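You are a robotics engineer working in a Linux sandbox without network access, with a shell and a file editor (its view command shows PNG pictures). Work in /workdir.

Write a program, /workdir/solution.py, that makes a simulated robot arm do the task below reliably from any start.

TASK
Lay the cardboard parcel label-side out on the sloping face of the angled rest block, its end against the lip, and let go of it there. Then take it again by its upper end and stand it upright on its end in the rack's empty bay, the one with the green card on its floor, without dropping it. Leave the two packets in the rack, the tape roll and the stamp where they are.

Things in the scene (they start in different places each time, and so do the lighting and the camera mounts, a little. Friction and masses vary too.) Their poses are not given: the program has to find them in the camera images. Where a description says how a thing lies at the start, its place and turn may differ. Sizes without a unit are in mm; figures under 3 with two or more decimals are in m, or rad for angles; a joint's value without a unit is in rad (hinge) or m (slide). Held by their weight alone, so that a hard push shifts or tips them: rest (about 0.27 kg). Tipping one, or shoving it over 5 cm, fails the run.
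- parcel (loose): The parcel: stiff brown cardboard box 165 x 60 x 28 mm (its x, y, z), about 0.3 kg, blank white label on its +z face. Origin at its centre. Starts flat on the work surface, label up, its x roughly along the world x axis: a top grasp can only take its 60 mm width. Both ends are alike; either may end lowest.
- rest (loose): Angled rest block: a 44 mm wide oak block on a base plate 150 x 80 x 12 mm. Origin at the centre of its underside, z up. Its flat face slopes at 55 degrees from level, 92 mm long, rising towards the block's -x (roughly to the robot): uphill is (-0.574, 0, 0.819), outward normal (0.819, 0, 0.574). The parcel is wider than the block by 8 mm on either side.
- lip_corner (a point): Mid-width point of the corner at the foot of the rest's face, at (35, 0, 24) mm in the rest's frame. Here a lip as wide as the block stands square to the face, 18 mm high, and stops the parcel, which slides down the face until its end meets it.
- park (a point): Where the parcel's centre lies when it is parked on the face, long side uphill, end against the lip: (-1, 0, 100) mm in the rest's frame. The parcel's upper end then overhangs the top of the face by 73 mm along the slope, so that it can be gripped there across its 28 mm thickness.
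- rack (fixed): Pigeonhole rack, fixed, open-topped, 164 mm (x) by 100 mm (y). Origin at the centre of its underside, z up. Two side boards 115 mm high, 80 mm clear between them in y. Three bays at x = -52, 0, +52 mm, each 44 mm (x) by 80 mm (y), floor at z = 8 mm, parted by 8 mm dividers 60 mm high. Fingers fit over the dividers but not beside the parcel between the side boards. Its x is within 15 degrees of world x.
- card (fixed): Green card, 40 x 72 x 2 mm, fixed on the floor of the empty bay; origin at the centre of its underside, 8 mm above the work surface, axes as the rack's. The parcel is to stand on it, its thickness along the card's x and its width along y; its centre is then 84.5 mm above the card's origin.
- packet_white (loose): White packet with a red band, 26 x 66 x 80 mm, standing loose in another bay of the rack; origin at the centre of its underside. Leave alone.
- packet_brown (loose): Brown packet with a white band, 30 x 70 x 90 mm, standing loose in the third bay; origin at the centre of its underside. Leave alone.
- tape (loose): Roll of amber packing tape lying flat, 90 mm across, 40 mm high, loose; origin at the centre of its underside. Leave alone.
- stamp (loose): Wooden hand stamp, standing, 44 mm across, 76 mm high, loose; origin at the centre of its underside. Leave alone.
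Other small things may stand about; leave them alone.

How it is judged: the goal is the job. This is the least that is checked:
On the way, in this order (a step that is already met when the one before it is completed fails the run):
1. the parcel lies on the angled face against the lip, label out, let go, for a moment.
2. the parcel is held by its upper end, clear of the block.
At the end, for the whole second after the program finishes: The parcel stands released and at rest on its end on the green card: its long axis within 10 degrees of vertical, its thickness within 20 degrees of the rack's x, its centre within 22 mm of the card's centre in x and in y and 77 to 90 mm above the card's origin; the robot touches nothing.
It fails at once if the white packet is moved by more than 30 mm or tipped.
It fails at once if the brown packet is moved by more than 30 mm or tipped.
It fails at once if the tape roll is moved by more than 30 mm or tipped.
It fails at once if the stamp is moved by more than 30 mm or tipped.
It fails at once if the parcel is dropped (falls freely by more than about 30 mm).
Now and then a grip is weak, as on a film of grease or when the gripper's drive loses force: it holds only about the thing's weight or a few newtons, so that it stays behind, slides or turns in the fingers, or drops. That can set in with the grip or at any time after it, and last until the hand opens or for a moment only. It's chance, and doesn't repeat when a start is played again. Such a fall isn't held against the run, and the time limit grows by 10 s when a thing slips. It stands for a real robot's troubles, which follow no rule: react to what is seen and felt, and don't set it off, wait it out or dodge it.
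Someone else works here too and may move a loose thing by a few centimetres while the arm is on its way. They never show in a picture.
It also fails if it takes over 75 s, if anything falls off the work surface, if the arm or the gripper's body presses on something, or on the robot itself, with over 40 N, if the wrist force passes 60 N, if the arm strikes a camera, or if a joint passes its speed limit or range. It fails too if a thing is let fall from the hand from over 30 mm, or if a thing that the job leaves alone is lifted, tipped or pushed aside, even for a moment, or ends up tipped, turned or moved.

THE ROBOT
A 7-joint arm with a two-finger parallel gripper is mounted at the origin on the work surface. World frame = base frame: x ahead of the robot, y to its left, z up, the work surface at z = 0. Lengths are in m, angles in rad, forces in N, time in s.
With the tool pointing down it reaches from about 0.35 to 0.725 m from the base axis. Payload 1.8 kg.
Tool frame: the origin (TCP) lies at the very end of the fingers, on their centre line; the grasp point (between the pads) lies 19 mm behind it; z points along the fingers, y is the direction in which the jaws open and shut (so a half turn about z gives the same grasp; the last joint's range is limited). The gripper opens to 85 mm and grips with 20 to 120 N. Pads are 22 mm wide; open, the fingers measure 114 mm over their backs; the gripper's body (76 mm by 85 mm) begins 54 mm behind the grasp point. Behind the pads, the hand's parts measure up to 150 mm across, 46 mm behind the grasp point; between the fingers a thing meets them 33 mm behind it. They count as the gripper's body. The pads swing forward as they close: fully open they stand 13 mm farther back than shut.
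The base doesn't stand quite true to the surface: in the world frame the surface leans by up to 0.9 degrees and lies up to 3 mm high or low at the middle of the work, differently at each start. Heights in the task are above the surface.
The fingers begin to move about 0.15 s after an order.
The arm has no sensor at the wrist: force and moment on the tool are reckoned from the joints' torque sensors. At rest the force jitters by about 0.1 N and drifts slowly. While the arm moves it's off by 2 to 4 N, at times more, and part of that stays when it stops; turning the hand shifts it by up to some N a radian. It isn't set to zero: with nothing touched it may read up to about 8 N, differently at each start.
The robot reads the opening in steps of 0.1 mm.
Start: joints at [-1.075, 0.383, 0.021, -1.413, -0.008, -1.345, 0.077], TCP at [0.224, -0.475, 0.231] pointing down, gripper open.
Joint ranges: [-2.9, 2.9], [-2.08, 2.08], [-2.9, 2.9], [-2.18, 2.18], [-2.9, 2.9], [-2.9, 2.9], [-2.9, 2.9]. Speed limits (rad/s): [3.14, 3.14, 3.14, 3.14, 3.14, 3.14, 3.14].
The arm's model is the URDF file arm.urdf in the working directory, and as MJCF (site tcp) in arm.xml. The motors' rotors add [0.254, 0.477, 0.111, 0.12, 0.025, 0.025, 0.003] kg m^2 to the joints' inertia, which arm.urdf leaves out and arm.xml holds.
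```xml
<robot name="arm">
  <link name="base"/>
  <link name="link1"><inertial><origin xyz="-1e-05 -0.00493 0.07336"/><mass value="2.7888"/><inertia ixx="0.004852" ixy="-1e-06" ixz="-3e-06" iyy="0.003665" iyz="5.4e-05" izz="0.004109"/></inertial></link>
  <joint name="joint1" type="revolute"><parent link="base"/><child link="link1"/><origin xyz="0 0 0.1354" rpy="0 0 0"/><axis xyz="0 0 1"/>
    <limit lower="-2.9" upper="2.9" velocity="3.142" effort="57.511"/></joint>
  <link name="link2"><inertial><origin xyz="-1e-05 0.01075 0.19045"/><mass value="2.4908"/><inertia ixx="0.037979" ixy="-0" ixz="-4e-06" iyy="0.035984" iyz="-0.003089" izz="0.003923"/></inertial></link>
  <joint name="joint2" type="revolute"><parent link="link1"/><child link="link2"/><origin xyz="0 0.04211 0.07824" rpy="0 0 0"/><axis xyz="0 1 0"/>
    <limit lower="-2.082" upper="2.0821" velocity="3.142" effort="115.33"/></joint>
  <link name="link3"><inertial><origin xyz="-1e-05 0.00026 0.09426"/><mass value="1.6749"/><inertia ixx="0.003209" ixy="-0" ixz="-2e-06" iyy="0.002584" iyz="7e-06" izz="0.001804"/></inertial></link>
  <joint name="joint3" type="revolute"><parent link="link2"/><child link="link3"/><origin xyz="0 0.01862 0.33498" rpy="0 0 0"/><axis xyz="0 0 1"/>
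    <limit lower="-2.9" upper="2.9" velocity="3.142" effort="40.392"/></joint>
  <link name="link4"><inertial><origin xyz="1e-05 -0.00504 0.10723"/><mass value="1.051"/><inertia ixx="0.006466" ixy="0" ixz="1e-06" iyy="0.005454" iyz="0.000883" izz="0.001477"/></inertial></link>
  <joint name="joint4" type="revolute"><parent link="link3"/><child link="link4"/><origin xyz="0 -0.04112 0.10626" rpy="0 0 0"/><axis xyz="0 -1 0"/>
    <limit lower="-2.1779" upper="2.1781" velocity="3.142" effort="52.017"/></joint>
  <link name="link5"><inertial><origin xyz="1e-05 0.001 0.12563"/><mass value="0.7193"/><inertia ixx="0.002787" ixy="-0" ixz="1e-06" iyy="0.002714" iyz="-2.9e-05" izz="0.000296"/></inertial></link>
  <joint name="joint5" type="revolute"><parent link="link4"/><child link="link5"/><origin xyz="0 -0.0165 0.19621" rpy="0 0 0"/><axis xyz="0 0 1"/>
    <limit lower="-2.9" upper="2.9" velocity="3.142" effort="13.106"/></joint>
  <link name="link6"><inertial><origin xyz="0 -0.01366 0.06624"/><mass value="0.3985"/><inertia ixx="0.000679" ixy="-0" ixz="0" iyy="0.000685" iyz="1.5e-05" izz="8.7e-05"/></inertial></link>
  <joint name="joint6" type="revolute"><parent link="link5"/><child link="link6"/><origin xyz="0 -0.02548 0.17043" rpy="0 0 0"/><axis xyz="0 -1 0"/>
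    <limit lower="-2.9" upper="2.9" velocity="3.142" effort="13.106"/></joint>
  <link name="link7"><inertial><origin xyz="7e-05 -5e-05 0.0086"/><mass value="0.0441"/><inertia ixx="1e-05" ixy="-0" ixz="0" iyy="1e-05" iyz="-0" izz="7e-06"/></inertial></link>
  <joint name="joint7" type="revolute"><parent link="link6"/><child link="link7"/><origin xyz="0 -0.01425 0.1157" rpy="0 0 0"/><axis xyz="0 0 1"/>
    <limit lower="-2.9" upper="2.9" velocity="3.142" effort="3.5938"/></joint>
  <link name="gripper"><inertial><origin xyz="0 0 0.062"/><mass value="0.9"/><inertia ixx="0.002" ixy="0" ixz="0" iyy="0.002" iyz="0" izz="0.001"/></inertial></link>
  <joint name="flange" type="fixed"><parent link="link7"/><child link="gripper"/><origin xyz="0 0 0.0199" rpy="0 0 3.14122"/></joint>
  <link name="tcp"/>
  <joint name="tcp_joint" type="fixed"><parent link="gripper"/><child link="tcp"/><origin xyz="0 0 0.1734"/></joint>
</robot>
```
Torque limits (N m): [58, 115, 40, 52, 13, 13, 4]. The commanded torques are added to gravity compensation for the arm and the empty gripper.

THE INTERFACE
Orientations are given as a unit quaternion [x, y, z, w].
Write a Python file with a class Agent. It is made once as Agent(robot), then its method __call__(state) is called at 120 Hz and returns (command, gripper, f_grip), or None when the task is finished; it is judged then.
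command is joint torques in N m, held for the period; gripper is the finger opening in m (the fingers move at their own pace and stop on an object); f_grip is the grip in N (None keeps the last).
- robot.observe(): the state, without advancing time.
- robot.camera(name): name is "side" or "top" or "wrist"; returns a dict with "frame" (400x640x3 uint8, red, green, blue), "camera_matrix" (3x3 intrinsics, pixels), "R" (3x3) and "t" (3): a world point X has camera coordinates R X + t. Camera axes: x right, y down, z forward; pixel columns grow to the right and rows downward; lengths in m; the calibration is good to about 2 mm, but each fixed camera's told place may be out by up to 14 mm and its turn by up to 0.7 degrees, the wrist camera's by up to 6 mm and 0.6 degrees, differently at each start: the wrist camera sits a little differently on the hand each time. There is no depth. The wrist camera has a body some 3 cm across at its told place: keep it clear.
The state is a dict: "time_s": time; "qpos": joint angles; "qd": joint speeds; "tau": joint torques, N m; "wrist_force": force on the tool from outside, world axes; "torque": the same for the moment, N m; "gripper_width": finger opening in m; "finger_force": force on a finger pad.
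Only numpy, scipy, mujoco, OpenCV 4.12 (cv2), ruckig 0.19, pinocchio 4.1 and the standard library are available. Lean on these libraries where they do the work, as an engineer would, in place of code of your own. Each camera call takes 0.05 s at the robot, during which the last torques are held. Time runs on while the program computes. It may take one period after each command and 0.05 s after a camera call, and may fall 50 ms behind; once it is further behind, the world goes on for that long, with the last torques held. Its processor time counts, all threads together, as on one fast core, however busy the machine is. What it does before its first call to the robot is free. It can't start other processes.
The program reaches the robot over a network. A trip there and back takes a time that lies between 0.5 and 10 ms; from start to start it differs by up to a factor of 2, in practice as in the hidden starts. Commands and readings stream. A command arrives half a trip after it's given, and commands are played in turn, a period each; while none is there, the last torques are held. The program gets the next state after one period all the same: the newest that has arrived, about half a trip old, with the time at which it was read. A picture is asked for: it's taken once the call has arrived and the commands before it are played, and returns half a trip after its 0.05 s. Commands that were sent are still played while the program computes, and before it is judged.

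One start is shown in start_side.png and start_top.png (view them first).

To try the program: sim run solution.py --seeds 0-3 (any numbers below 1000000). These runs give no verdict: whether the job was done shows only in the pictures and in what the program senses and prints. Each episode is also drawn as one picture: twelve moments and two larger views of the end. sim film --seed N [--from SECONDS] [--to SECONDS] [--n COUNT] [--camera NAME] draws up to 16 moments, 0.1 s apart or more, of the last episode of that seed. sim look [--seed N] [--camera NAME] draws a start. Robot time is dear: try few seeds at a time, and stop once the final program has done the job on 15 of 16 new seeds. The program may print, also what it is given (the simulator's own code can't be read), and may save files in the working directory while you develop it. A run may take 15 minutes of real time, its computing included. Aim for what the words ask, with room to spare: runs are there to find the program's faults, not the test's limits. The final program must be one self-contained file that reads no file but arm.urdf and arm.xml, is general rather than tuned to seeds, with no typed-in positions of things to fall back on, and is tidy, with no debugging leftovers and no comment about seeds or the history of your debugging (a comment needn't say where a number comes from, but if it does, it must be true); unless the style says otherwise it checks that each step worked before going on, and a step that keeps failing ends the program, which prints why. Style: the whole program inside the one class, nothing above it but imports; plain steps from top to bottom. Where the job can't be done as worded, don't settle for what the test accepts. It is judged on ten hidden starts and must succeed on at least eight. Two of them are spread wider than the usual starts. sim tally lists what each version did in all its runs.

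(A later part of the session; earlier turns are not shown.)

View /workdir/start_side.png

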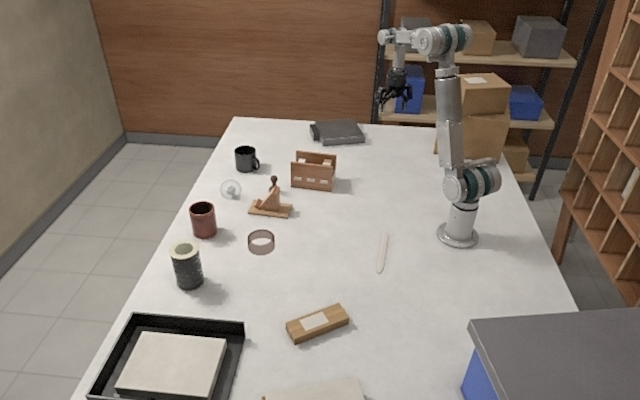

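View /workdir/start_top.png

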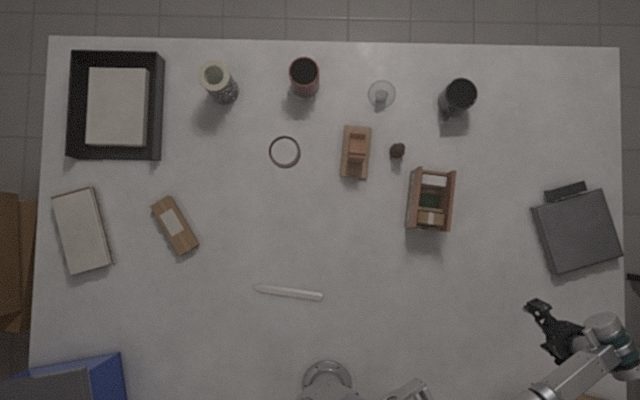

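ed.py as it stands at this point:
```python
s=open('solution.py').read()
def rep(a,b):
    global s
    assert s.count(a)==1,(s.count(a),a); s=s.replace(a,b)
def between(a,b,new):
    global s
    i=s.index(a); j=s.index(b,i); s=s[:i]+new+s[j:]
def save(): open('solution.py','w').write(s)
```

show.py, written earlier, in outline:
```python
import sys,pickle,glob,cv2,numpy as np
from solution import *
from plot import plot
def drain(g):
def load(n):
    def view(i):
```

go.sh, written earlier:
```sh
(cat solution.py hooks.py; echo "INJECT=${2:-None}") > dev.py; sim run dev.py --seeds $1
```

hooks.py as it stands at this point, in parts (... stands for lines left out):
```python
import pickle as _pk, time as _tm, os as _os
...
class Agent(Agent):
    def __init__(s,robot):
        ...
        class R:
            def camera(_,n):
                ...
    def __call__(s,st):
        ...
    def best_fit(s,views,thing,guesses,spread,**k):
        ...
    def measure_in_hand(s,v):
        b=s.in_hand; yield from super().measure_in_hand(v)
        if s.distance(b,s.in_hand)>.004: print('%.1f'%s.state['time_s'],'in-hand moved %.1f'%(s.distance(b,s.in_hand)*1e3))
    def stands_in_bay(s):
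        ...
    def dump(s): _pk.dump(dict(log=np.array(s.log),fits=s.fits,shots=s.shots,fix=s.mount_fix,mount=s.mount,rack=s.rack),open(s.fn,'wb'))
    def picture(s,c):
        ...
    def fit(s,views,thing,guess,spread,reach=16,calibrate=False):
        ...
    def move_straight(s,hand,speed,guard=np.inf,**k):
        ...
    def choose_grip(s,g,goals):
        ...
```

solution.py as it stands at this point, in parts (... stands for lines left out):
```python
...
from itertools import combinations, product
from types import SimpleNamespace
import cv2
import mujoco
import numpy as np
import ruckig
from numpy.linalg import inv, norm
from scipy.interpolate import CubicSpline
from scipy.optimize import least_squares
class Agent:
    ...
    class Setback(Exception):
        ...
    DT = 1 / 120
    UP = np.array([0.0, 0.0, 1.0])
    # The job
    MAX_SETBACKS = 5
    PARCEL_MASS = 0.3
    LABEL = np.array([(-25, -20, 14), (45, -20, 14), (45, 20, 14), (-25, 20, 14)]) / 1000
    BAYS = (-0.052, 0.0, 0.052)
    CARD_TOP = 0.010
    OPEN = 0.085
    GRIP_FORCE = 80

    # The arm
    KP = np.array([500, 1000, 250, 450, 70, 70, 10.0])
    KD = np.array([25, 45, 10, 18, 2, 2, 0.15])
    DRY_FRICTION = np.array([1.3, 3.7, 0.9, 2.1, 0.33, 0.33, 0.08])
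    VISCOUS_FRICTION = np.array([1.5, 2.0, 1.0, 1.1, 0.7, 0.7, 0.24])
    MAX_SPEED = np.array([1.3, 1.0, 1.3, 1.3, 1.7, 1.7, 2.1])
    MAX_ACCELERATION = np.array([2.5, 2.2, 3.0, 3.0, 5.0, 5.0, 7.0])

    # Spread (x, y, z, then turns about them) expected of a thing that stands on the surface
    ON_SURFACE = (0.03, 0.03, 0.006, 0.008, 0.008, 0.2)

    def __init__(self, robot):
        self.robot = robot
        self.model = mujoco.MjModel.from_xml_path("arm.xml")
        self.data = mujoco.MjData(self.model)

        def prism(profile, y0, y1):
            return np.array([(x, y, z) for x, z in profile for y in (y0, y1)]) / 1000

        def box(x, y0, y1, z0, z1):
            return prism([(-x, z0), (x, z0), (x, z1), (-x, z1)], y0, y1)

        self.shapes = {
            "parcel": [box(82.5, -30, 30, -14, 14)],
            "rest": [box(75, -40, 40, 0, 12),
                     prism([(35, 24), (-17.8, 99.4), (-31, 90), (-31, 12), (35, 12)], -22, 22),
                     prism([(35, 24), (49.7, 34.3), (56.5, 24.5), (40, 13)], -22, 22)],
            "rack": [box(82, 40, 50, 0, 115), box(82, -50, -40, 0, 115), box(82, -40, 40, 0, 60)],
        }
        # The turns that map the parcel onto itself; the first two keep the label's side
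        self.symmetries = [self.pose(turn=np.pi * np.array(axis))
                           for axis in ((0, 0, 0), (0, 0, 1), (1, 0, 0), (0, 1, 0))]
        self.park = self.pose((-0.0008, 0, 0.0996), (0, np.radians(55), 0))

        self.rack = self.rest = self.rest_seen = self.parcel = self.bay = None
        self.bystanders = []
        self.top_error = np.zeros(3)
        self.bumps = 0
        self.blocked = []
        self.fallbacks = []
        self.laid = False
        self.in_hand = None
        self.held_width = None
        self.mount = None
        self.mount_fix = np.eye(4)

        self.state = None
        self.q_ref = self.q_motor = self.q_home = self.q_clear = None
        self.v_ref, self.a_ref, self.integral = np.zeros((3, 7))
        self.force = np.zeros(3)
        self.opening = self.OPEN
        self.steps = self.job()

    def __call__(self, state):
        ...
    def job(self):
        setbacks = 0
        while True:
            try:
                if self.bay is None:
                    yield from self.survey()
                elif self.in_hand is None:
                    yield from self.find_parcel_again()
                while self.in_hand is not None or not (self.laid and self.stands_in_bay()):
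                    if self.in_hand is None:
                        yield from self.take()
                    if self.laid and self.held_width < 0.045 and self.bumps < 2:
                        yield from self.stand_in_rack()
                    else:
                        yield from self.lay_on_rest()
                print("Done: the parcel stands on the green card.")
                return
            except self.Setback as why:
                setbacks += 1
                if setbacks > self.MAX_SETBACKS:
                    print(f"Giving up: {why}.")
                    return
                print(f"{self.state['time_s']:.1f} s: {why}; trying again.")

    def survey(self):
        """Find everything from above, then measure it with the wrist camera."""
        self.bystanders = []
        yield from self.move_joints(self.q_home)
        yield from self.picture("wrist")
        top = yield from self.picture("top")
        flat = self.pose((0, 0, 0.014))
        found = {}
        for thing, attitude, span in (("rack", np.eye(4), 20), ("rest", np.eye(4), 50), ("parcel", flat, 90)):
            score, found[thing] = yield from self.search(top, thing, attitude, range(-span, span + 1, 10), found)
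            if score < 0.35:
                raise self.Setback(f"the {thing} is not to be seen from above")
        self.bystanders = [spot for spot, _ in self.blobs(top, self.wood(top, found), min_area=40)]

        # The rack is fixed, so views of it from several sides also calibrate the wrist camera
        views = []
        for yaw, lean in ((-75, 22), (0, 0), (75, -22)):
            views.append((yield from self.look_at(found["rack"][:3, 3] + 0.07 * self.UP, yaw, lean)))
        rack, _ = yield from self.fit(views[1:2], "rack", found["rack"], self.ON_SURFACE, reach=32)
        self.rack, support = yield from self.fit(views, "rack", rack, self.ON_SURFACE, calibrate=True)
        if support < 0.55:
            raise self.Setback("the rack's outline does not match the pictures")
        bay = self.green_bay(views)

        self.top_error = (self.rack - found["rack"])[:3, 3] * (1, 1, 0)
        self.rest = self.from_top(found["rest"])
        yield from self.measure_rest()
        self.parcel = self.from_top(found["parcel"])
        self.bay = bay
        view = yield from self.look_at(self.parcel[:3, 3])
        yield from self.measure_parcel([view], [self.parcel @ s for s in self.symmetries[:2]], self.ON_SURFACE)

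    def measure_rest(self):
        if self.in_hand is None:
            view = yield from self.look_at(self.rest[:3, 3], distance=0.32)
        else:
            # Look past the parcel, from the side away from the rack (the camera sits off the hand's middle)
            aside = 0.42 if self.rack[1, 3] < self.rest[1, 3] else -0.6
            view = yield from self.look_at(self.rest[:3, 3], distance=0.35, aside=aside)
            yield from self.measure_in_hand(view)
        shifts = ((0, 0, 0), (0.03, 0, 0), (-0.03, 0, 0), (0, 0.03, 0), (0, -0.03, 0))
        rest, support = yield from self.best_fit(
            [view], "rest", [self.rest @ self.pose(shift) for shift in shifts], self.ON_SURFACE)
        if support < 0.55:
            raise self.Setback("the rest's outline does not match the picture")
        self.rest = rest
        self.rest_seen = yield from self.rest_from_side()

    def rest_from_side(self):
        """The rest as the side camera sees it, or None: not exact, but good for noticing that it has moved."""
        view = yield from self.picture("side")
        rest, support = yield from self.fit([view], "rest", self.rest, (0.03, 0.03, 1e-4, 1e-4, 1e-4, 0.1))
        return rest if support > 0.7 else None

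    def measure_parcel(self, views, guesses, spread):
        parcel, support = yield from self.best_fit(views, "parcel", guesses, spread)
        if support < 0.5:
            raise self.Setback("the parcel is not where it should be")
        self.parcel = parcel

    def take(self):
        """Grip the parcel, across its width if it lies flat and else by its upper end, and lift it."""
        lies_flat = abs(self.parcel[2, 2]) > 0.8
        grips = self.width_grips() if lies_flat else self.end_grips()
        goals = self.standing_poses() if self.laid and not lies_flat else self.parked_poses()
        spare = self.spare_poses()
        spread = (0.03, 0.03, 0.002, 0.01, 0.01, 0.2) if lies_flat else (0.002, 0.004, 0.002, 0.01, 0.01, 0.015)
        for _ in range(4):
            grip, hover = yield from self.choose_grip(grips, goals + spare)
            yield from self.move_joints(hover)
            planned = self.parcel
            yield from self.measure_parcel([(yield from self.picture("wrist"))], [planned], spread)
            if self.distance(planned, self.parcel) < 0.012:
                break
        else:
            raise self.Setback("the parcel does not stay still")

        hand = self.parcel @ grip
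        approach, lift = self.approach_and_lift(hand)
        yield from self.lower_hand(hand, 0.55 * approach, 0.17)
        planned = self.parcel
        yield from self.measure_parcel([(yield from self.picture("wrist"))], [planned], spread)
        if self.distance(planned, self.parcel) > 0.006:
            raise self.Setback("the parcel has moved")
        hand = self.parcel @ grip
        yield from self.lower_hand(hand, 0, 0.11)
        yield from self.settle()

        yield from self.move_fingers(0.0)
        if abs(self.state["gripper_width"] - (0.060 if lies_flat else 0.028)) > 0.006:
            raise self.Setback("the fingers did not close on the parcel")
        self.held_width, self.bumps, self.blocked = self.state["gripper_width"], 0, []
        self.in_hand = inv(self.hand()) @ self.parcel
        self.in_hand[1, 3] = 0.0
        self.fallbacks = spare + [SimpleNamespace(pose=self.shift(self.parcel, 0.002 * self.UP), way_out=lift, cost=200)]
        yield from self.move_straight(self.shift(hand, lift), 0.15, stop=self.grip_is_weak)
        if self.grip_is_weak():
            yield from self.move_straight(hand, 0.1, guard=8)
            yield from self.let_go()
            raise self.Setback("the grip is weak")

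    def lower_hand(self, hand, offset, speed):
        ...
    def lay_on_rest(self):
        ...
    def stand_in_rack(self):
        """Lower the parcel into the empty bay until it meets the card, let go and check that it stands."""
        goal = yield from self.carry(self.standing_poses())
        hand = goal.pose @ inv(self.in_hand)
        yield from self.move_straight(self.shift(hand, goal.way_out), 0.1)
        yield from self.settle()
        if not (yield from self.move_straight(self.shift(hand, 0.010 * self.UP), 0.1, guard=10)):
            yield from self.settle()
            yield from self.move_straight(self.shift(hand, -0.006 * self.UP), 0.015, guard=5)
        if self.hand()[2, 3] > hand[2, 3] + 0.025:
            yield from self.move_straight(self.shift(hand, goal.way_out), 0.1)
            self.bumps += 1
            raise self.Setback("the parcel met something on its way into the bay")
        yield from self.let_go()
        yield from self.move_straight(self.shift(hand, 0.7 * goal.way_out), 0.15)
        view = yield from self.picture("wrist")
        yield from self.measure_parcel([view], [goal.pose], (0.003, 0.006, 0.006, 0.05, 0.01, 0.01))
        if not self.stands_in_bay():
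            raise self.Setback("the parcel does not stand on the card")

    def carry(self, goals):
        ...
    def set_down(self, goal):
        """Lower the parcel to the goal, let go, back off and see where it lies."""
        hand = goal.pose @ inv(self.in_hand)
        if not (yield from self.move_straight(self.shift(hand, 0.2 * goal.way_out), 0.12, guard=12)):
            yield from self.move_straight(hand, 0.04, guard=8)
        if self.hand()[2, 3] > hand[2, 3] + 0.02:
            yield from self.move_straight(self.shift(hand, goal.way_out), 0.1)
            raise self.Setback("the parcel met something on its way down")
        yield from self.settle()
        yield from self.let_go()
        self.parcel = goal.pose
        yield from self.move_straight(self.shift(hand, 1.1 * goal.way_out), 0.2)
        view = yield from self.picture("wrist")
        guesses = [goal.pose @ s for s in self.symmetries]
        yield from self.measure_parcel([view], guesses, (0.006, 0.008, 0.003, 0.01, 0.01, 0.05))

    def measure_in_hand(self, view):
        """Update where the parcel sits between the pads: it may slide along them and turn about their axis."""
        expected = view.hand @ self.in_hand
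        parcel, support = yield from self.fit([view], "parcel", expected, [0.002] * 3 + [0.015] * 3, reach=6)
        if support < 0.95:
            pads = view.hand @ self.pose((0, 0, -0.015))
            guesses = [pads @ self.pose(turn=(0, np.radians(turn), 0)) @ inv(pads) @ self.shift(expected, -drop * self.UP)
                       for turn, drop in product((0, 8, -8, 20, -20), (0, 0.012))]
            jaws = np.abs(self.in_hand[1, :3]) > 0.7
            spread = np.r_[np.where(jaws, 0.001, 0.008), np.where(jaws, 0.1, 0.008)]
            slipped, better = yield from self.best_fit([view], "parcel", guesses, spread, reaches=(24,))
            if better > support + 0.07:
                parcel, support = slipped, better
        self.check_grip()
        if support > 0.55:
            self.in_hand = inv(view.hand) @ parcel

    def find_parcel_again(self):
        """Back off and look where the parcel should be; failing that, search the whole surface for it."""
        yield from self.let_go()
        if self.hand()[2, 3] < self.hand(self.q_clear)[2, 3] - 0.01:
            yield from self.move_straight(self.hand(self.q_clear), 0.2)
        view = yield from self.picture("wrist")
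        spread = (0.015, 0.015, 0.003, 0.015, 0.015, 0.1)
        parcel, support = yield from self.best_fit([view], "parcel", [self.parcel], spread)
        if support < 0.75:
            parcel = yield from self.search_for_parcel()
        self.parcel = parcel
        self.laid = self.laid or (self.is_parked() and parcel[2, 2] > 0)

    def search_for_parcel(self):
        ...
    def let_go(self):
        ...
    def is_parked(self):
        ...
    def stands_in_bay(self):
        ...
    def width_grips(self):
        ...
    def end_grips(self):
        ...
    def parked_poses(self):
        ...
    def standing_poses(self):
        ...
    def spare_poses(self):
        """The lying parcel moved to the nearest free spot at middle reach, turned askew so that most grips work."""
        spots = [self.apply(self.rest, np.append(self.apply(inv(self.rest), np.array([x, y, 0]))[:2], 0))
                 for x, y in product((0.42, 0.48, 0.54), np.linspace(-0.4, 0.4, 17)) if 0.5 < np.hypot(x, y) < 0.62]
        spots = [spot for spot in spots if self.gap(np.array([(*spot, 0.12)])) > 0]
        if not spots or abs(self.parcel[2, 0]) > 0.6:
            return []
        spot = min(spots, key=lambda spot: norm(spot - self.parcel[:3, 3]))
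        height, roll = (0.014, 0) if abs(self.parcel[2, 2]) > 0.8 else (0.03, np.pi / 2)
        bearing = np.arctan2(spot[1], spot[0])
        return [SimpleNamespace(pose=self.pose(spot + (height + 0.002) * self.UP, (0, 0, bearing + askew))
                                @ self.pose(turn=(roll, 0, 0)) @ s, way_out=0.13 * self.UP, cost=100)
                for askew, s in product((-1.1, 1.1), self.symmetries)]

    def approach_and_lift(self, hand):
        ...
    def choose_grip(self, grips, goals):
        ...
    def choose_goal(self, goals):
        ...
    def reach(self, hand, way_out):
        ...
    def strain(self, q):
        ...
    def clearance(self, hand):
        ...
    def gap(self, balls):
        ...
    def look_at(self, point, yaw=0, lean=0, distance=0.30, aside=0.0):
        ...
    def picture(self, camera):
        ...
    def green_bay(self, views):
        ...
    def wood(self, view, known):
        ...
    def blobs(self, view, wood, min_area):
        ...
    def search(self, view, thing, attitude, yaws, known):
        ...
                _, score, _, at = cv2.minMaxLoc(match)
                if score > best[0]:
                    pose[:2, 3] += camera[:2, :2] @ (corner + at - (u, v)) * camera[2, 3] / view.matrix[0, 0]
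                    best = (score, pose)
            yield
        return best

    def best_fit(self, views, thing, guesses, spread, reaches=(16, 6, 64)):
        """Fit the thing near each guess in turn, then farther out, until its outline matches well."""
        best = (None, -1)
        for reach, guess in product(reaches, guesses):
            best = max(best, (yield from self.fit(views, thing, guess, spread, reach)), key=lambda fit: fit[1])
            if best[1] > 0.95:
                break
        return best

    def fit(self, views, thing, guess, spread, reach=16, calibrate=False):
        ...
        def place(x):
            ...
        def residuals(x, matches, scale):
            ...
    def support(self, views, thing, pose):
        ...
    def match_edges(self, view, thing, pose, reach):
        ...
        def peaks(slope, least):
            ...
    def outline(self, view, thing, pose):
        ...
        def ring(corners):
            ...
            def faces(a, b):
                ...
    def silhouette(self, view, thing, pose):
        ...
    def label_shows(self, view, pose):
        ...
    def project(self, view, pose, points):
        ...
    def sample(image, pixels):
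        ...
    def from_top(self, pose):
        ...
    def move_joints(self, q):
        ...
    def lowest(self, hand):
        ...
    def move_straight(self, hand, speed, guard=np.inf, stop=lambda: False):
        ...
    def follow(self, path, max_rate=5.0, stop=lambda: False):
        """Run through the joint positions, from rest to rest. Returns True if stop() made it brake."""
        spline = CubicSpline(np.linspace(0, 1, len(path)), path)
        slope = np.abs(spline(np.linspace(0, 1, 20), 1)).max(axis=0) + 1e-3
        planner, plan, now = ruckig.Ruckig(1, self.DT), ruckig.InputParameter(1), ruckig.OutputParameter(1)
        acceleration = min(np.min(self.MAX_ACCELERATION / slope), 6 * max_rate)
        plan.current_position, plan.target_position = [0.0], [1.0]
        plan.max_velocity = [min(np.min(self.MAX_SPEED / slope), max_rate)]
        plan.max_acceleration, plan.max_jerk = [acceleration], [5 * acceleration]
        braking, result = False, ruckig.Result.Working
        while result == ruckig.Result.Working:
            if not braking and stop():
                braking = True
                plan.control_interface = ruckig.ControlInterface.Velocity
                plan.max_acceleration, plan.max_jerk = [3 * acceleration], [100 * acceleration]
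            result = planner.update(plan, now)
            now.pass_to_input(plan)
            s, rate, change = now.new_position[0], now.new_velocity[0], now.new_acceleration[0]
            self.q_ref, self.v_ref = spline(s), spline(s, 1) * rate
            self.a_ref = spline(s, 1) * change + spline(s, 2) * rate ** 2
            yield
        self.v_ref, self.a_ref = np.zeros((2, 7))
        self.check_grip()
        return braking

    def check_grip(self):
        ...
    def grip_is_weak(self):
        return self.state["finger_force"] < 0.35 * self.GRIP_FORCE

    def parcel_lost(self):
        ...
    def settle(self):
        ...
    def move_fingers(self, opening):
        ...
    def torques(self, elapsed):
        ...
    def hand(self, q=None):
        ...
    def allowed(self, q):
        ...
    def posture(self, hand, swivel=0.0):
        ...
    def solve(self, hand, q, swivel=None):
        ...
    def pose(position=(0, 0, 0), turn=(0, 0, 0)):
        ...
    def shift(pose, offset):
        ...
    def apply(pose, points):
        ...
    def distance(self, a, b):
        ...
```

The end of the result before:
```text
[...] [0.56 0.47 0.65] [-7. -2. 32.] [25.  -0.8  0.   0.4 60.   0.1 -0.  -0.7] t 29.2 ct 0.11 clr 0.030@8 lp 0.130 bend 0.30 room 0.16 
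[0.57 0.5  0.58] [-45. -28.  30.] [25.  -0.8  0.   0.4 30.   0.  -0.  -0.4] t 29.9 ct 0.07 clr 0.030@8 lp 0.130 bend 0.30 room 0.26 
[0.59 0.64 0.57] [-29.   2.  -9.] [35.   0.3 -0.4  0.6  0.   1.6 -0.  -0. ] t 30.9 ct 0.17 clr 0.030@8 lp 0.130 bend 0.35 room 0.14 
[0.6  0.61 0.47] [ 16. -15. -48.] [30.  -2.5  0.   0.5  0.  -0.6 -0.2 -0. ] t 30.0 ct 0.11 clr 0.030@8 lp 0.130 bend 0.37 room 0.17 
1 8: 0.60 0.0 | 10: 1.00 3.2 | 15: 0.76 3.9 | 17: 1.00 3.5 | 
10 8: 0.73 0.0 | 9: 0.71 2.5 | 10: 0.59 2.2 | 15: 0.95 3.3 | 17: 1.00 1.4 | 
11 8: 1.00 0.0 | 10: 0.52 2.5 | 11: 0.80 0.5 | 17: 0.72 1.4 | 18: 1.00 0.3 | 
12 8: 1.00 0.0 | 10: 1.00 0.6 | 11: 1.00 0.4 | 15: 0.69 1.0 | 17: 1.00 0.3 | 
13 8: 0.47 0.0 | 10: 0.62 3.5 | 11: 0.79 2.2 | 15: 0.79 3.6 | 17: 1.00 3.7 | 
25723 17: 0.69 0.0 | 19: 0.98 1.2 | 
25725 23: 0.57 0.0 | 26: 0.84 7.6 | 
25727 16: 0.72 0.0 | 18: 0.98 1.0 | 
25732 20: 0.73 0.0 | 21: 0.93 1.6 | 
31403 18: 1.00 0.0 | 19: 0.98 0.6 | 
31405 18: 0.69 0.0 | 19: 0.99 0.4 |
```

```bash
cd /workdir; python3 - <<'E'
from ed import *
rep('''        self.rest_seen = yield from self.rest_from_side()
''','''        if self.in_hand is None:
            self.rest_seen = yield from self.rest_from_side()
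''')
between("        spots = [self.apply(self.rest, np.append","        spots = [spot for spot",'''        normal, origin = self.rest[:3, 2], self.rest[:3, 3]
        spots = [np.array([x, y, normal @ (origin - (x, y, 0))])
                 for x, y in product((0.42, 0.48, 0.54), np.linspace(-0.4, 0.4, 17)) if 0.5 < np.hypot(x, y) < 0.62]
''')
save()
E
sh go.sh 13 "(2,1.9,0.45,0.02)"; sh go.sh 14-15 "(2,1.9,0.06,0.003)"
```

```text
seed 13: ran (61.33 s, 0.28 s of it while the program computed)
  peaks (forces smoothed over 0.04 s; joint_speed as a share of its limit): {'wrist_N': 6.59, 'joint_speed': 0.77}; upsets: ['parcel was moved 32 mm at 7.4 s']
  printed:
    data/run4428_.pk
    5.6 rack  16 sup 0.97 [ 584.7 -252.5   -1.3] d [ 0.7  4.  -0.7] [-0.   0.3  0.1] [2.9 1.3 0. ] [0.1 0.2 0.1] [   5.5   -1.2 1000. ]
    8.6 best parcel sup 0.63 [464.7 267.4  17. ] up [ 0.1 -0.  10. ] d [-17.1 -34.5   3. ]
    8.7 grip dir [ 5.7 -0.  -8.2] q [ 0.4  0.8  0.  -1.   0.3 -1.8 -2.6]
    11.3 best parcel sup 0.82 [486.2 265.1  17.2] up [ 0.1 -0.  10. ] d [21.5 -2.2  0.2]
    11.4 grip dir [ 5.7 -0.  -8.2] q [ 0.4  0.9  0.  -0.9  0.3 -1.9 -2.6]
    12.4 best parcel sup 0.85 [486.4 265.2  17.6] up [ 0.1 -0.  10. ] d [0.3 0.1 0.4]
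    13.4 best parcel sup 0.84 [486.6 265.2  17.8] up [ 0.1 -0.  10. ] d [0.2 0.  0.1]
    15.3 touch inf at [  -1.6   -0.7 -125.6]
    16.1 s: the grip is weak; trying again.
    17.5 best parcel sup 0.85 [486.5 264.4  18.2] up [ 0.1 -0.  10. ] d [-0.2 -0.9  0.4]
    17.5 grip dir [ 5.7 -0.  -8.2] q [ 0.4  0.9  0.  -0.9  0.3 -1.9 -2.6]
    18.9 best parcel sup 0.85 [486.4 264.4  18.2] up [ 0.1 -0.  10. ] d [-0.1 -0.   0.1]
    19.9 best parcel sup 0.84 [486.7 264.4  18.2] up [ 0.1 -0.  10. ] d [ 0.3  0.1 -0. ]
    24.6 s: the parcel slipped out of the fingers; trying again.
    25.8 best parcel sup 0.02 [481.2 264.9  18.5] up [ 0.1 -0.  10. ] d [-5.5  0.5  0.3]
    32.1 best parcel sup 0.95 [545.  112.1  14.4] up [-0.  -0.1 10. ] d [ 1.9 -5.9  0.4]
    32.2 grip dir [ 5.7 -0.  -8.2] q [ 0.5  0.8 -0.1 -1.2 -0.4 -1.6  2.4]
    37.5 touch inf at [  0.3  -0.4 -35.3]
    39.6 in-hand moved 7.8
    39.8 s: the rest seems to have moved; trying again.
    41.1 best rest sup 1.00 [632.1   9.7  -0.5] up [-0.  0. 10.] d [ 5.8 -6.4 -0.6]
    46.6 grip dir [10.  0.  0.] q [ 0.4  0.1 -0.2 -2.  -0.4 -0.5  2.2]
    58.0 touch 5 at [0.2 0.2 6.4]
    Done: the parcel stands on the green card.
    final [0.9 0.7 1. ]
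seed 13 drawn, picture: /workdir/pics/film_21_13.png
1 run
seed 14: ran (37.24 s, 0.33 s of it while the program computed)
  peaks (forces smoothed over 0.04 s; joint_speed as a share of its limit): {'wrist_N': 7.44, 'joint_speed': 1.1}
  printed:
    data/run6231_.pk
    6.4 rack  16 sup 0.93 [536.3 373.   -1.7] d [2.7 2.  1.2] [-0.2 -0.2 -0.1] [1.  3.4 2. ] [ 0.1 -0.  -0.1] [  -7.1    2.7 1000. ]
    10.1 best parcel sup 1.00 [ 410.3 -250.2   16.7] up [ 0.1  0.  10. ] d [-6.6  4.4  2.7]
    10.2 grip dir [ 1.7 -0.  -9.8] q [-0.4  0.3  0.  -1.9 -0.1 -0.8  0.3]
    21.1 grip dir [9.4 3.4 0. ] q [-0.7  0.1 -0.  -1.9  0.8 -1.2  0.2]
    29.6 best parcel sup 0.81 [586.4 370.9 205.9] up [-10.   -0.1   0.1] d [  0.5  -8.1 -20.7]
    29.6 in-hand moved 22.5
    33.7 touch 5 at [0.1 0.5 7.2]
    Done: the parcel stands on the green card.
    final [-0.2  0.8 -0.9]
seed 15: stopped at 40.81 s: joint 7 passed its speed limit (40.81 s, 0.06 s of it while the program computed)
  peaks (forces smoothed over 0.04 s; joint_speed as a share of its limit): {'wrist_N': 17.3, 'joint_speed': 1.12}
  printed:
    data/run6233_.pk
    5.9 rack  16 sup 0.95 [416.  289.    0.6] d [ 5.  -2.5 -0.9] [ 0.3 -0.1  0. ] [-4.2  1.1 -0.5] [-0.1 -0.3 -0. ] [   0.3   -6.1 1000. ]
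    10.1 best parcel sup 1.00 [ 389.5 -362.6    9.2] up [-0.   0.1 10. ] d [ 2.2  3.1 -4.8]
    10.2 grip dir [-6.4  0.  -7.7] q [-0.3  1.1 -0.7 -0.9  0.2 -1.9  2.4]
    22.7 grip dir [-10.   0.   0.] q [ 0.2  0.1 -0.2 -1.9 -0.3 -0.5  2.2]
    30.8 best parcel sup 0.67 [467.2 288.5 223.9] up [ 9.9 -1.3  0. ] d [-0.3  4.3 -4.7]
    30.8 in-hand moved 16.9
    32.4 best parcel sup 0.58 [468.5 281.7 208.1] up [10.  -0.1  0. ] d [ -0.4  -0.8 -20.3]
    33.5 touch 10 at [  0.1   2.1 113.6]
    34.1 s: the parcel met something on its way into the bay; trying again.
    35.4 best parcel sup 0.60 [468.6 284.8 228. ] up [10.  -0.2  0. ] d [0.3 1.  0.1]
    36.2 touch 10 at [  0.1   1.4 113.5]
    36.8 s: the parcel met something on its way into the bay; trying again.
    39.0 best parcel sup 0.68 [615.7 -68.2 207.7] up [8.2 0.1 5.8] d [  8.3  -1.2 -12.3]
seed 14 drawn, picture: /workdir/pics/film_23_14.png
seed 15 drawn, picture: /workdir/pics/film_23_15.png
2 run
```

```bash
cd /workdir; python3 -c "
from show import *
np.set_printoptions(precision=3,suppress=True,linewidth=200)
for n in (6231,4428,6233):
  try: D,a,view=load(n)
  except Exception as e: print(n,e); continue
  L=D['log'];x=np.abs(L[:,14]-L[:,28]);k=x.argmax();print(n);print(L[k-10:k+8][:,[0,7,21,14,28,35,39,40]])
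"; sim film --seed 15 --from 28.5 --to 40.8 --n 16 --camera wrist; sim film --seed 15 --from 39.3 --to 40.8 --n 12 --camera side
```

```text
6231
[[ 5.3   -0.521 -0.514 -1.61  -2.092 -0.57   0.085  0.   ]
 [ 5.308 -0.538 -0.531 -1.598 -2.087 -0.566  0.085  0.   ]
 [ 5.317 -0.556 -0.549 -1.584 -2.079 -0.56   0.085  0.   ]
 [ 5.325 -0.573 -0.566 -1.57  -2.069 -0.554  0.085  0.   ]
 [ 5.333 -0.591 -0.583 -1.554 -2.056 -0.548  0.085  0.   ]
 [ 5.342 -0.608 -0.6   -1.531 -2.041 -0.54   0.085  0.   ]
 [ 5.35  -0.625 -0.617 -1.512 -2.024 -0.532  0.085  0.   ]
 [ 5.358 -0.642 -0.634 -1.488 -2.004 -0.524  0.085  0.   ]
 [ 5.367 -0.659 -0.65  -1.461 -1.982 -0.515  0.085  0.   ]
 [ 5.375 -0.675 -0.667 -1.433 -1.957 -0.506  0.085  0.   ]
 [ 5.383 -0.691 -0.683 -1.404 -1.93  -0.496  0.085  0.   ]
 [ 5.392 -0.706 -0.699 -1.39  -1.9   -0.494  0.085  0.   ]
 [ 5.4   -0.72  -0.715 -1.361 -1.868 -0.502  0.085  0.   ]
 [ 5.408 -0.734 -0.73  -1.357 -1.834 -0.499  0.085  0.   ]
 [ 5.417 -0.749 -0.745 -1.352 -1.797 -0.492  0.085  0.   ]
 [ 5.425 -0.763 -0.76  -1.338 -1.758 -0.481  0.085  0.   ]
 [ 5.433 -0.778 -0.775 -1.315 -1.717 -0.467  0.085  0.   ]
 [ 5.442 -0.792 -0.789 -1.297 -1.673 -0.45   0.085  0.   ]]
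4428
[[23.1   -2.343 -2.35   1.393  1.784  0.528  0.058 85.742]
 [23.108 -2.327 -2.335  1.416  1.822  0.532  0.058 85.743]
 [23.117 -2.311 -2.319  1.433  1.857  0.534  0.058 85.744]
 [23.125 -2.295 -2.304  1.447  1.889  0.536  0.058 85.745]
 [23.133 -2.279 -2.288  1.458  1.919  0.536  0.058 85.746]
 [23.142 -2.262 -2.272  1.464  1.946  0.534  0.058 85.747]
 [23.15  -2.244 -2.256  1.464  1.971  0.531  0.058 85.748]
 [23.158 -2.227 -2.239  1.459  1.994  0.527  0.058 85.749]
 [23.167 -2.209 -2.222  1.521  2.014  0.512  0.058 85.749]
 [23.175 -2.194 -2.205  1.472  2.032  0.537  0.058 85.825]
 [23.183 -2.178 -2.188  1.471  2.047  0.556  0.058 85.808]
 [23.192 -2.162 -2.171  1.506  2.06   0.562  0.058 85.786]
 [23.2   -2.146 -2.154  1.536  2.07   0.569  0.058 85.795]
 [23.208 -2.13  -2.137  1.549  2.078  0.577  0.058 85.797]
 [23.217 -2.113 -2.12   1.575  2.083  0.58   0.058 85.796]
 [23.225 -2.096 -2.102  1.592  2.086  0.582  0.058 85.799]
 [23.233 -2.079 -2.085  1.605  2.087  0.582  0.058 85.8  ]
 [23.242 -2.062 -2.067  1.616  2.086  0.581  0.058 85.801]]
6233 Ran out of input
picture: /workdir/pics/part_0_15.png
picture: /workdir/pics/part_1_15.png
```

View /workdir/pics/part_0_15.png

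View /workdir/pics/part_1_15.png

```bash
cd /workdir; python3 -c "
from show import *
np.set_printoptions(precision=3,suppress=True,linewidth=200)
for n in (6231,4428,25723,25727,31405):
  D,a,view=load(n);L=D['log'];dq=np.diff(L[:,1:8],axis=0)/np.diff(L[:,0])[:,None];x=np.abs(dq-L[1:,22:29]);k,j=np.unravel_index(x.argmax(),x.shape);print(n,j,np.abs(dq).max(0),x.max(0))
  if n==6231: print(np.c_[L[k-8:k+8][:,[0,7,21,14,28,35,39,40]],dq[k-9:k+7,6]])
"
```

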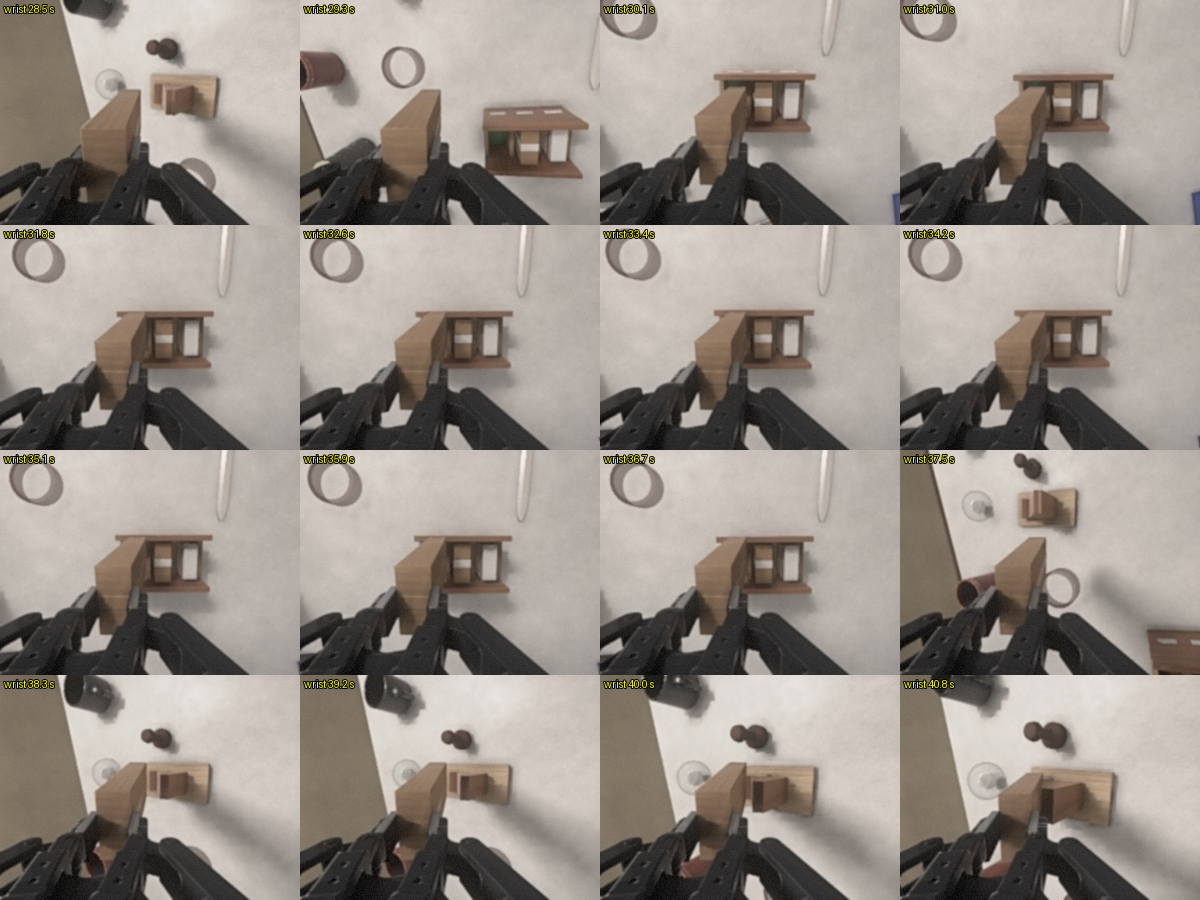

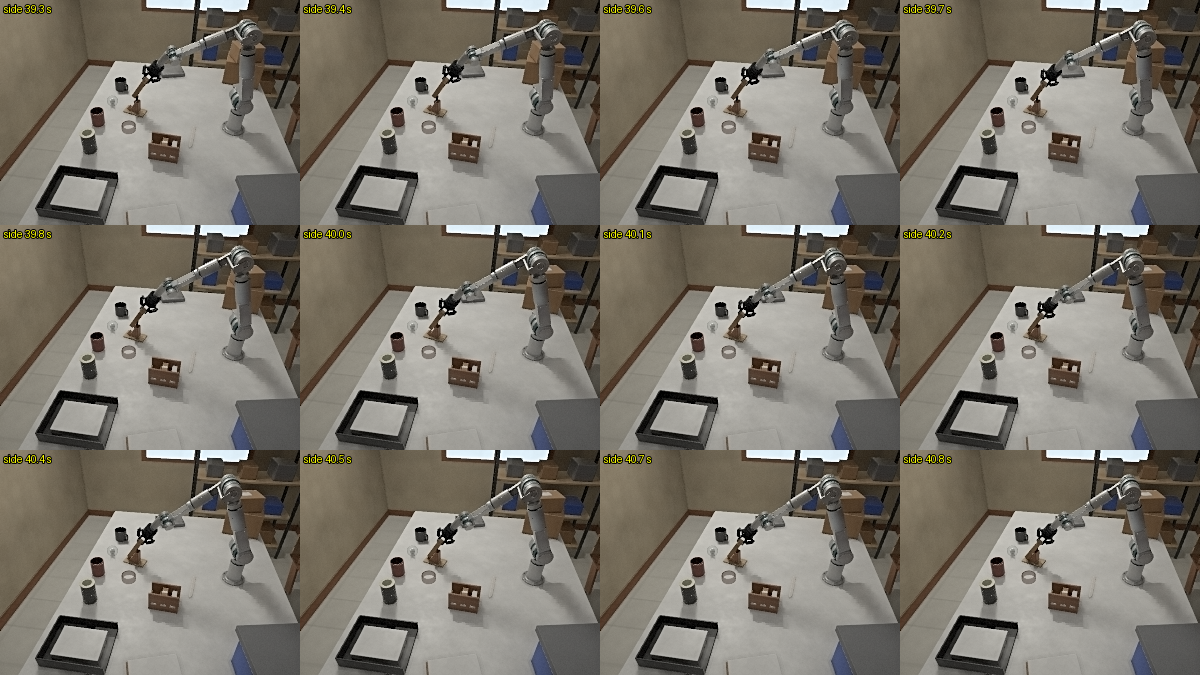

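```text
6231 6 [1.396 0.968 0.291 1.298 1.408 1.54  2.967] [0.145 0.107 0.191 0.094 0.621 0.25  1.042]
[[27.825  1.218  1.217  1.543  1.969  0.566  0.029  0.     1.907]
 [27.833  1.234  1.233  1.553  1.968  0.569  0.029  0.     1.925]
 [27.842  1.249  1.249  1.558  1.967  0.579  0.03   0.819  1.823]
 [27.85   1.264  1.266  1.576  1.967  0.596  0.03   0.     1.737]
 [27.858  1.279  1.282  1.613  1.965  0.602  0.03   0.     1.84 ]
 [27.867  1.295  1.299  1.646  1.963  0.6    0.029  0.262  1.912]
 [27.875  1.312  1.315  1.661  1.959  0.586  0.029  1.879  2.094]
 [27.883  1.337  1.331  1.651  1.954  0.502  0.028 16.961  2.967]
 [27.892  1.354  1.347  1.644  1.948  0.493  0.027 42.845  1.996]
 [27.9    1.361  1.364  1.485  1.941  0.602  0.026 70.883  0.898]
 [27.908  1.375  1.38   1.445  1.932  0.628  0.026 80.3    1.674]
 [27.917  1.391  1.396  1.572  1.922  0.605  0.026 78.536  1.913]
 [27.925  1.408  1.412  1.624  1.91   0.583  0.026 78.664  2.061]
 [27.933  1.426  1.428  1.623  1.898  0.561  0.026 78.699  2.116]
 [27.942  1.443  1.443  1.592  1.884  0.541  0.026 78.68   2.1  ]
 [27.95   1.461  1.459  1.546  1.868  0.524  0.026 78.68   2.101]]
4428 4 [1.387 0.748 0.212 1.237 0.994 1.445 2.399] [0.169 0.084 0.195 0.089 0.388 0.143 0.369]
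25723 6 [1.32  0.554 0.226 1.22  1.573 1.43  2.139] [0.142 0.086 0.227 0.067 0.36  0.133 0.45 ]
25727 6 [1.315 0.73  0.288 1.127 1.392 0.947 2.154] [0.155 0.086 0.258 0.081 0.404 0.168 0.898]
31405 4 [1.294 0.685 0.409 1.268 1.21  1.201 2.153] [0.185 0.109 0.433 0.11  1.158 0.457 1.15 ]
```

```bash
cd /workdir; python3 - <<'E'
from ed import *
rep("GRIP_FORCE = 80","GRIP_FORCE = 50")
rep("< 0.35 * self.GRIP_FORCE","< 0.55 * self.GRIP_FORCE")
rep('''    MAX_ACCELERATION''','''    MAX_SPEED_LOADED = np.array([1.1, 1.0, 1.3, 1.3, 1.4, 1.4, 1.4])
    MAX_ACCELERATION''')
rep("        plan.max_velocity = [min(np.min(self.MAX_SPEED / slope), max_rate)]","        speeds = self.MAX_SPEED if self.in_hand is None else self.MAX_SPEED_LOADED\n        plan.max_velocity = [min(np.min(speeds / slope), max_rate)]")
rep('''        yield from self.move_straight(self.shift(hand, lift), 0.15, stop=self.grip_is_weak)
        if self.grip_is_weak():
''','''        if (yield from self.move_straight(self.shift(hand, lift), 0.15, stop=self.grip_is_weak)):
''')
between("            pads = view.hand @ self.pose((0, 0, -0.015))","            slipped, better",'''            pads = self.pose((0, 0, -0.015))
            down = -view.hand[2, :3] * (1, 0, 1)
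            guesses = [view.hand @ pads @ self.pose(turn=(0, np.radians(turn), 0)) @ inv(pads)
                       @ self.shift(self.as_gripped, drop * down)
                       for turn, drop in product((0, 9, -9, 20, -20), (0, 0.012, 0.024))]
            jaws = np.abs(self.in_hand[1, :3]) > 0.7
            spread = np.r_[np.where(jaws, 0.002, 0.008), np.where(jaws, 0.08, 0.02)]
''')
rep("guesses, spread, reaches=(24,))","guesses, spread, reaches=(16,))")
rep('''        self.in_hand = inv(self.hand()) @ self.parcel
''','''        self.in_hand = self.as_gripped = inv(self.hand()) @ self.parcel
''')
rep("        self.in_hand = None\n        self.held_width = None\n","        self.in_hand = self.as_gripped = self.held_width = None\n")
rep('''    def measure_parcel(self, views, guesses, spread):
        parcel, support = yield from self.best_fit(views, "parcel", guesses, spread)
        if support < 0.5:
            raise self.Setback("the parcel is not where it should be")
        self.parcel = parcel
''','''    def measure_parcel(self, view, guesses, spread, find_label=False):
        parcel, support = yield from self.best_fit([view], "parcel", guesses, spread)
        if find_label and support < 0.95:
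            parcel, support = yield from self.find_label([view], parcel)
        if support < 0.5:
            raise self.Setback("the parcel is not where it should be")
        self.parcel = parcel

    def find_label(self, views, parcel):
        """Of the four poses that give the same box, the one with the label (off-centre on its face) in its place."""
        guesses = [parcel @ s for s in self.symmetries]
        return (yield from self.best_fit(views, "parcel", guesses, [0.004] * 3 + [0.015] * 3, reaches=(10,)))

    def nudged(self, pose):
        """The pose, and where a thing may be after someone has moved it."""
        return [self.shift(pose, (x, y, 0)) for x, y in ((0, 0), (0.03, 0), (-0.03, 0), (0, 0.03), (0, -0.03))]
''')
rep('''        shifts = ((0, 0, 0), (0.03, 0, 0), (-0.03, 0, 0), (0, 0.03, 0), (0, -0.03, 0))
        rest, support = yield from self.best_fit(
            [view], "rest", [self.rest @ self.pose(shift) for shift in shifts], self.ON_SURFACE)''','''        rest, support = yield from self.best_fit([view], "rest", self.nudged(self.rest), self.ON_SURFACE)''')
rep("self.measure_parcel([view], [self.parcel @ s for s in self.symmetries[:2]], self.ON_SURFACE)","self.measure_parcel(view, self.nudged(self.parcel), self.ON_SURFACE, find_label=True)")
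rep('''            planned = self.parcel
            yield from self.measure_parcel([(yield from self.picture("wrist"))], [planned], spread)
''','''            planned, view = self.parcel, (yield from self.picture("wrist"))
            yield from self.measure_parcel(view, self.nudged(planned) if lies_flat else [planned], spread, lies_flat)
''')
rep('''        planned = self.parcel
        yield from self.measure_parcel([(yield from self.picture("wrist"))], [planned], spread)
''','''        planned, view = self.parcel, (yield from self.picture("wrist"))
        yield from self.measure_parcel(view, [planned], spread)
''')
rep("self.measure_parcel([view], [goal.pose], (0.003","self.measure_parcel(view, [goal.pose], (0.003")
rep('''        guesses = [goal.pose @ s for s in self.symmetries]
        yield from self.measure_parcel([view], guesses, (0.006, 0.008, 0.003, 0.01, 0.01, 0.05))''','''        yield from self.measure_parcel(view, [goal.pose], (0.006, 0.008, 0.003, 0.01, 0.01, 0.05), find_label=True)''')
rep('''            parcel, support = yield from self.best_fit(
                views, "parcel", [parcel @ s for s in self.symmetries], [0.005] * 3 + [0.05] * 3, reaches=(6,))''','''            parcel, support = yield from self.find_label(views, parcel)''')
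rep("reaches=(16, 6, 64)","reaches=(24, 6, 64)")
save()
h=open('hooks.py').read().replace("        b=s.in_hand; yield from super().measure_in_hand(v)\n","        b=s.in_hand; yield from super().measure_in_hand(v)\n        if INJECT: s.dump()\n")
open('hooks.py','w').write(h)
E
cat > t11.py <<'E'
# robustness of the wrist fits to a moved thing, on saved views
from show import *
import time
np.set_printoptions(precision=1,suppress=True,linewidth=200)
rng=np.random.default_rng(0)
for n in (10,12,25723,25725,25732,31403,4428,6231):
    D,a,view=load(n); F=[f for f in D['fits'] if D['shots'][f[0][0]][1]=='wrist']
    i=[f for f in F if f[1]=='rest'][0][0][0]; a.rest=max([f for f in F if f[0][0]==i],key=lambda f:f[4])[3]
    ids=sorted({f[0][0] for f in F if f[1]=='parcel'})[:2]
    for j in [i]+ids:
        v=view(j); T=max([f for f in F if f[0][0]==j],key=lambda f:f[4])[3]; errs=[];t0=time.time()
        if j!=i: drain(a.measure_parcel(v,a.nudged(T),a.ON_SURFACE,True)); T=a.parcel
        for k in range(8):
            w=rng.uniform(0,7); g=a.shift(T@a.pose(turn=(0,0,rng.uniform(-.2,.2))),rng.uniform(.02,.055)*np.array([np.cos(w),np.sin(w),0]))
            if j==i: R,s=drain(a.best_fit([v],'rest',a.nudged(g),a.ON_SURFACE)); errs.append(a.distance(R,T)*1e3 if s>.55 else -1); continue
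            try: drain(a.measure_parcel(v,a.nudged(g@a.symmetries[k%2 if j==ids[0] else 0]),a.ON_SURFACE,True)); errs.append(a.distance(a.parcel,T)*1e3)
            except Agent.Setback: errs.append(-1)
        print(n,j,np.array(errs),'%.2f s'%((time.time()-t0)/8))
E
python3 t11.py
```

```text
10 5 [0.1 0.1 0.1 0.1 0.1 0.1 0.1 0.1] 0.08 s
10 6 [  0.  194.5   0.  194.5   0.    0.1   0.  194.5] 0.43 s
10 8 [0.2 0.1 0.1 0.1 0.1 0.1 0.1 0.2] 0.22 s
12 5 [0.1 0.1 0.1 0.1 0.1 0.1 0.1 0.1] 0.11 s
12 6 [  0.  194.7   0.    0.1   0.  194.7   0.  194.7] 0.52 s
12 8 [0.1 0.1 0.1 0.1 0.1 0.1 0.1 0.1] 0.15 s
25723 5 [0.1 0.  0.  0.  0.  0.  0.1 0.1] 0.13 s
25723 6 [  0.1 194.4   0.1 194.4   0.1 194.4   0.1 194.4] 0.43 s
25723 7 [0.1 0.1 0.1 0.1 0.1 0.1 0.1 0.1] 0.27 s
25725 5 [0.3 0.2 0.2 0.2 0.2 0.2 0.2 0.3] 0.13 s
25725 6 [  0.1 194.5   0.1 194.5   0.  194.5   0.1 194.5] 0.50 s
25725 7 [0.1 0.1 0.1 0.1 0.1 0.1 0.1 0.1] 0.20 s
25732 5 [0.1 0.1 0.1 0.1 0.1 0.  0.1 0.1] 0.10 s
25732 6 [  0.  194.5   0.  194.5   0.  194.5   0.1 194.5] 0.51 s
25732 7 [0.1 0.1 0.1 0.1 0.1 0.1 0.1 0.1] 0.23 s
31403 5 [0.3 0.2 0.2 0.2 0.3 0.3 0.3 0.3] 0.12 s
31403 6 [  0.1 194.5   0.1 194.5   0.1 194.5   0.1 194.5] 0.47 s
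31403 7 [0.  0.1 0.  0.  0.  0.  0.  0. ] 0.17 s
4428 5 [0. 0. 0. 0. 0. 0. 0. 0.] 0.16 s
4428 7 [  0.2 194.8   0.2 194.8   0.1 194.8   0.2 194.8] 1.07 s
4428 8 [0.1 0.1 0.1 0.1 0.1 0.1 0.1 0.1] 0.92 s
6231 5 [0.2 0.2 0.2 0.2 0.2 0.2 0.2 0.2] 0.15 s
6231 7 [  0.1 194.6   0.    0.1   0.1 194.6   0.1 194.6] 0.53 s
6231 8 [0.1 0.1 0.1 0.1 0.1 0.1 0.1 0.1] 0.12 s
```

```bash
cd /workdir; python3 - <<'E'
from ed import *
rep('''        """Of the four poses that give the same box, the one with the label (off-centre on its face) in its place."""
        guesses = [parcel @ s for s in self.symmetries]
''','''        """Turn a pose so that the label, which is off-centre, is in its place. Either box or label may match so far."""
        about_label = self.pose((2 * self.LABEL[:, 0].mean(), 0, 0)) @ self.symmetries[1]
        guesses = [parcel @ turn for turn in (*self.symmetries, about_label)]
''')
save()
E
python3 t11.py | awk '{print}' | grep -v " 5 \["; sh go.sh 15-16 "(2,1.9,0.05,0.003)"
```

```text
10 6 [0.  0.3 0.  0.3 0.  0.1 0.  0.3] 0.49 s
10 8 [0.2 0.1 0.1 0.1 0.1 0.1 0.1 0.2] 0.25 s
12 6 [0.  0.3 0.  0.1 0.  0.3 0.  0.3] 0.56 s
12 8 [0.1 0.1 0.1 0.1 0.1 0.1 0.1 0.1] 0.17 s
25723 6 [0.1 0.5 0.1 0.5 0.1 0.5 0.1 0.5] 0.43 s
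25723 7 [0.1 0.1 0.1 0.1 0.1 0.1 0.1 0.1] 0.24 s
25725 6 [0.1 0.4 0.1 0.4 0.  0.4 0.1 0.4] 0.52 s
25725 7 [0.1 0.1 0.1 0.1 0.1 0.1 0.1 0.1] 0.19 s
25732 6 [0.  0.4 0.  0.4 0.  0.4 0.1 0.4] 0.51 s
25732 7 [0.1 0.1 0.1 0.1 0.1 0.1 0.1 0.1] 0.23 s
31403 6 [0.1 0.5 0.1 0.5 0.1 0.5 0.1 0.5] 0.57 s
31403 7 [0.  0.1 0.  0.  0.  0.  0.  0. ] 0.23 s
4428 7 [0.5 0.2 0.5 0.2 0.5 0.2 0.5 0.2] 1.13 s
4428 8 [0.2 0.2 0.2 0.2 0.2 0.2 0.2 0.2] 0.40 s
6231 7 [0.1 0.3 0.  0.1 0.1 0.3 0.1 0.3] 0.61 s
6231 8 [0.1 0.1 0.1 0.1 0.1 0.1 0.1 0.1] 0.12 s
seed 15: ran (62.69 s, 0.86 s of it while the program computed)
  peaks (forces smoothed over 0.04 s; joint_speed as a share of its limit): {'wrist_N': 16.35, 'joint_speed': 0.68}
  printed:
    data/run10902_.pk
    6.6 rack  16 sup 0.95 [416.3 289.    0.4] d [ 5.3 -2.5 -1. ] [ 0.3 -0.1  0.1] [-4.6  1.1 -0.6] [-0.2 -0.2  0. ] [  -0.9   -6.3 1000. ]
    10.9 grip dir [-6.4  0.  -7.7] q [-0.3  1.1 -0.7 -0.9  0.2 -1.9  2.4]
    24.5 grip dir [-10.   0.   0.] q [ 0.2  0.1 -0.2 -1.9 -0.3 -0.5  2.2]
    32.9 best parcel sup 0.86 [468.8 290.1 199.3] up [10.  -1.  -0.1] d [  1.    6.9 -29. ]
    32.9 in-hand moved 34.7
    34.5 best parcel sup 0.89 [468.8 284.6 225.3] up [10.  -0.1  0. ] d [  1.9   6.  -32.2]
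    35.8 touch 10 at [ 1.   1.4 87.2]
    36.6 s: the parcel met something on its way into the bay; trying again.
    38.1 best parcel sup 0.88 [469.1 285.  225.2] up [10.  -0.1  0. ] d [  2.    6.1 -32.3]
    39.1 touch 10 at [ 0.4  2.6 86.4]
    39.9 s: the parcel met something on its way into the bay; trying again.
    46.7 best parcel sup 0.92 [644.9 -89.6  94.2] up [ 8.1 -0.4  5.8] d [-7.8 -9.7 -6.4]
    46.9 grip dir [10.  0.  0.] q [ 0.2  0.1 -0.2 -1.9 -0.2 -0.5 -1.1]
    59.4 touch 5 at [ 0.3 -0.   6.2]
    Done: the parcel stands on the green card.
    final [ 0.5 -1.2 -0.3]
seed 16: ran (39.18 s, 0.57 s of it while the program computed)
  peaks (forces smoothed over 0.04 s; joint_speed as a share of its limit): {'wrist_N': 6.19, 'joint_speed': 0.69}; upsets: ['parcel was moved 20 mm at 9.0 s']
  printed:
    data/run10903_.pk
    6.3 rack  16 sup 0.90 [ 458.6 -418.3    5.8] d [ 2.8 -4.7 -1. ] [-0.3  0.   0.1] [-1.2  4.6  0.4] [-0.1  0.2  0.2] [   0.2    6.9 1000. ]
    9.9 best parcel sup 1.00 [590.6 375.5  16.2] up [-0.  -0.1 10. ] d [17.2 -7.5  2.2]
    9.9 grip dir [ 6.4 -0.  -7.7] q [ 0.7  0.5 -0.1 -1.7 -0.  -0.2  0.1]
    22.6 grip dir [10.  0.  0.] q [ 0.4  0.1 -0.1 -1.9 -0.3 -0.5  2.1]
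    31.2 best parcel sup 0.91 [ 507.4 -403.1  215.6] up [-10.    0.   -0.1] d [ -1.9   4.8 -18.1]
    31.2 in-hand moved 19.7
    32.8 best parcel sup 0.82 [ 509.9 -407.1  232.8] up [-10.   -0.1   0. ] d [ -1.4   4.4 -17.9]
    36.0 touch 5 at [ 0.1 -0.3  6.9]
    Done: the parcel stands on the green card.
    final [-0.4  0.1 -0.9]
seed 15 drawn, picture: /workdir/pics/film_25_15.png
seed 16 drawn, picture: /workdir/pics/film_25_16.png
2 run
```

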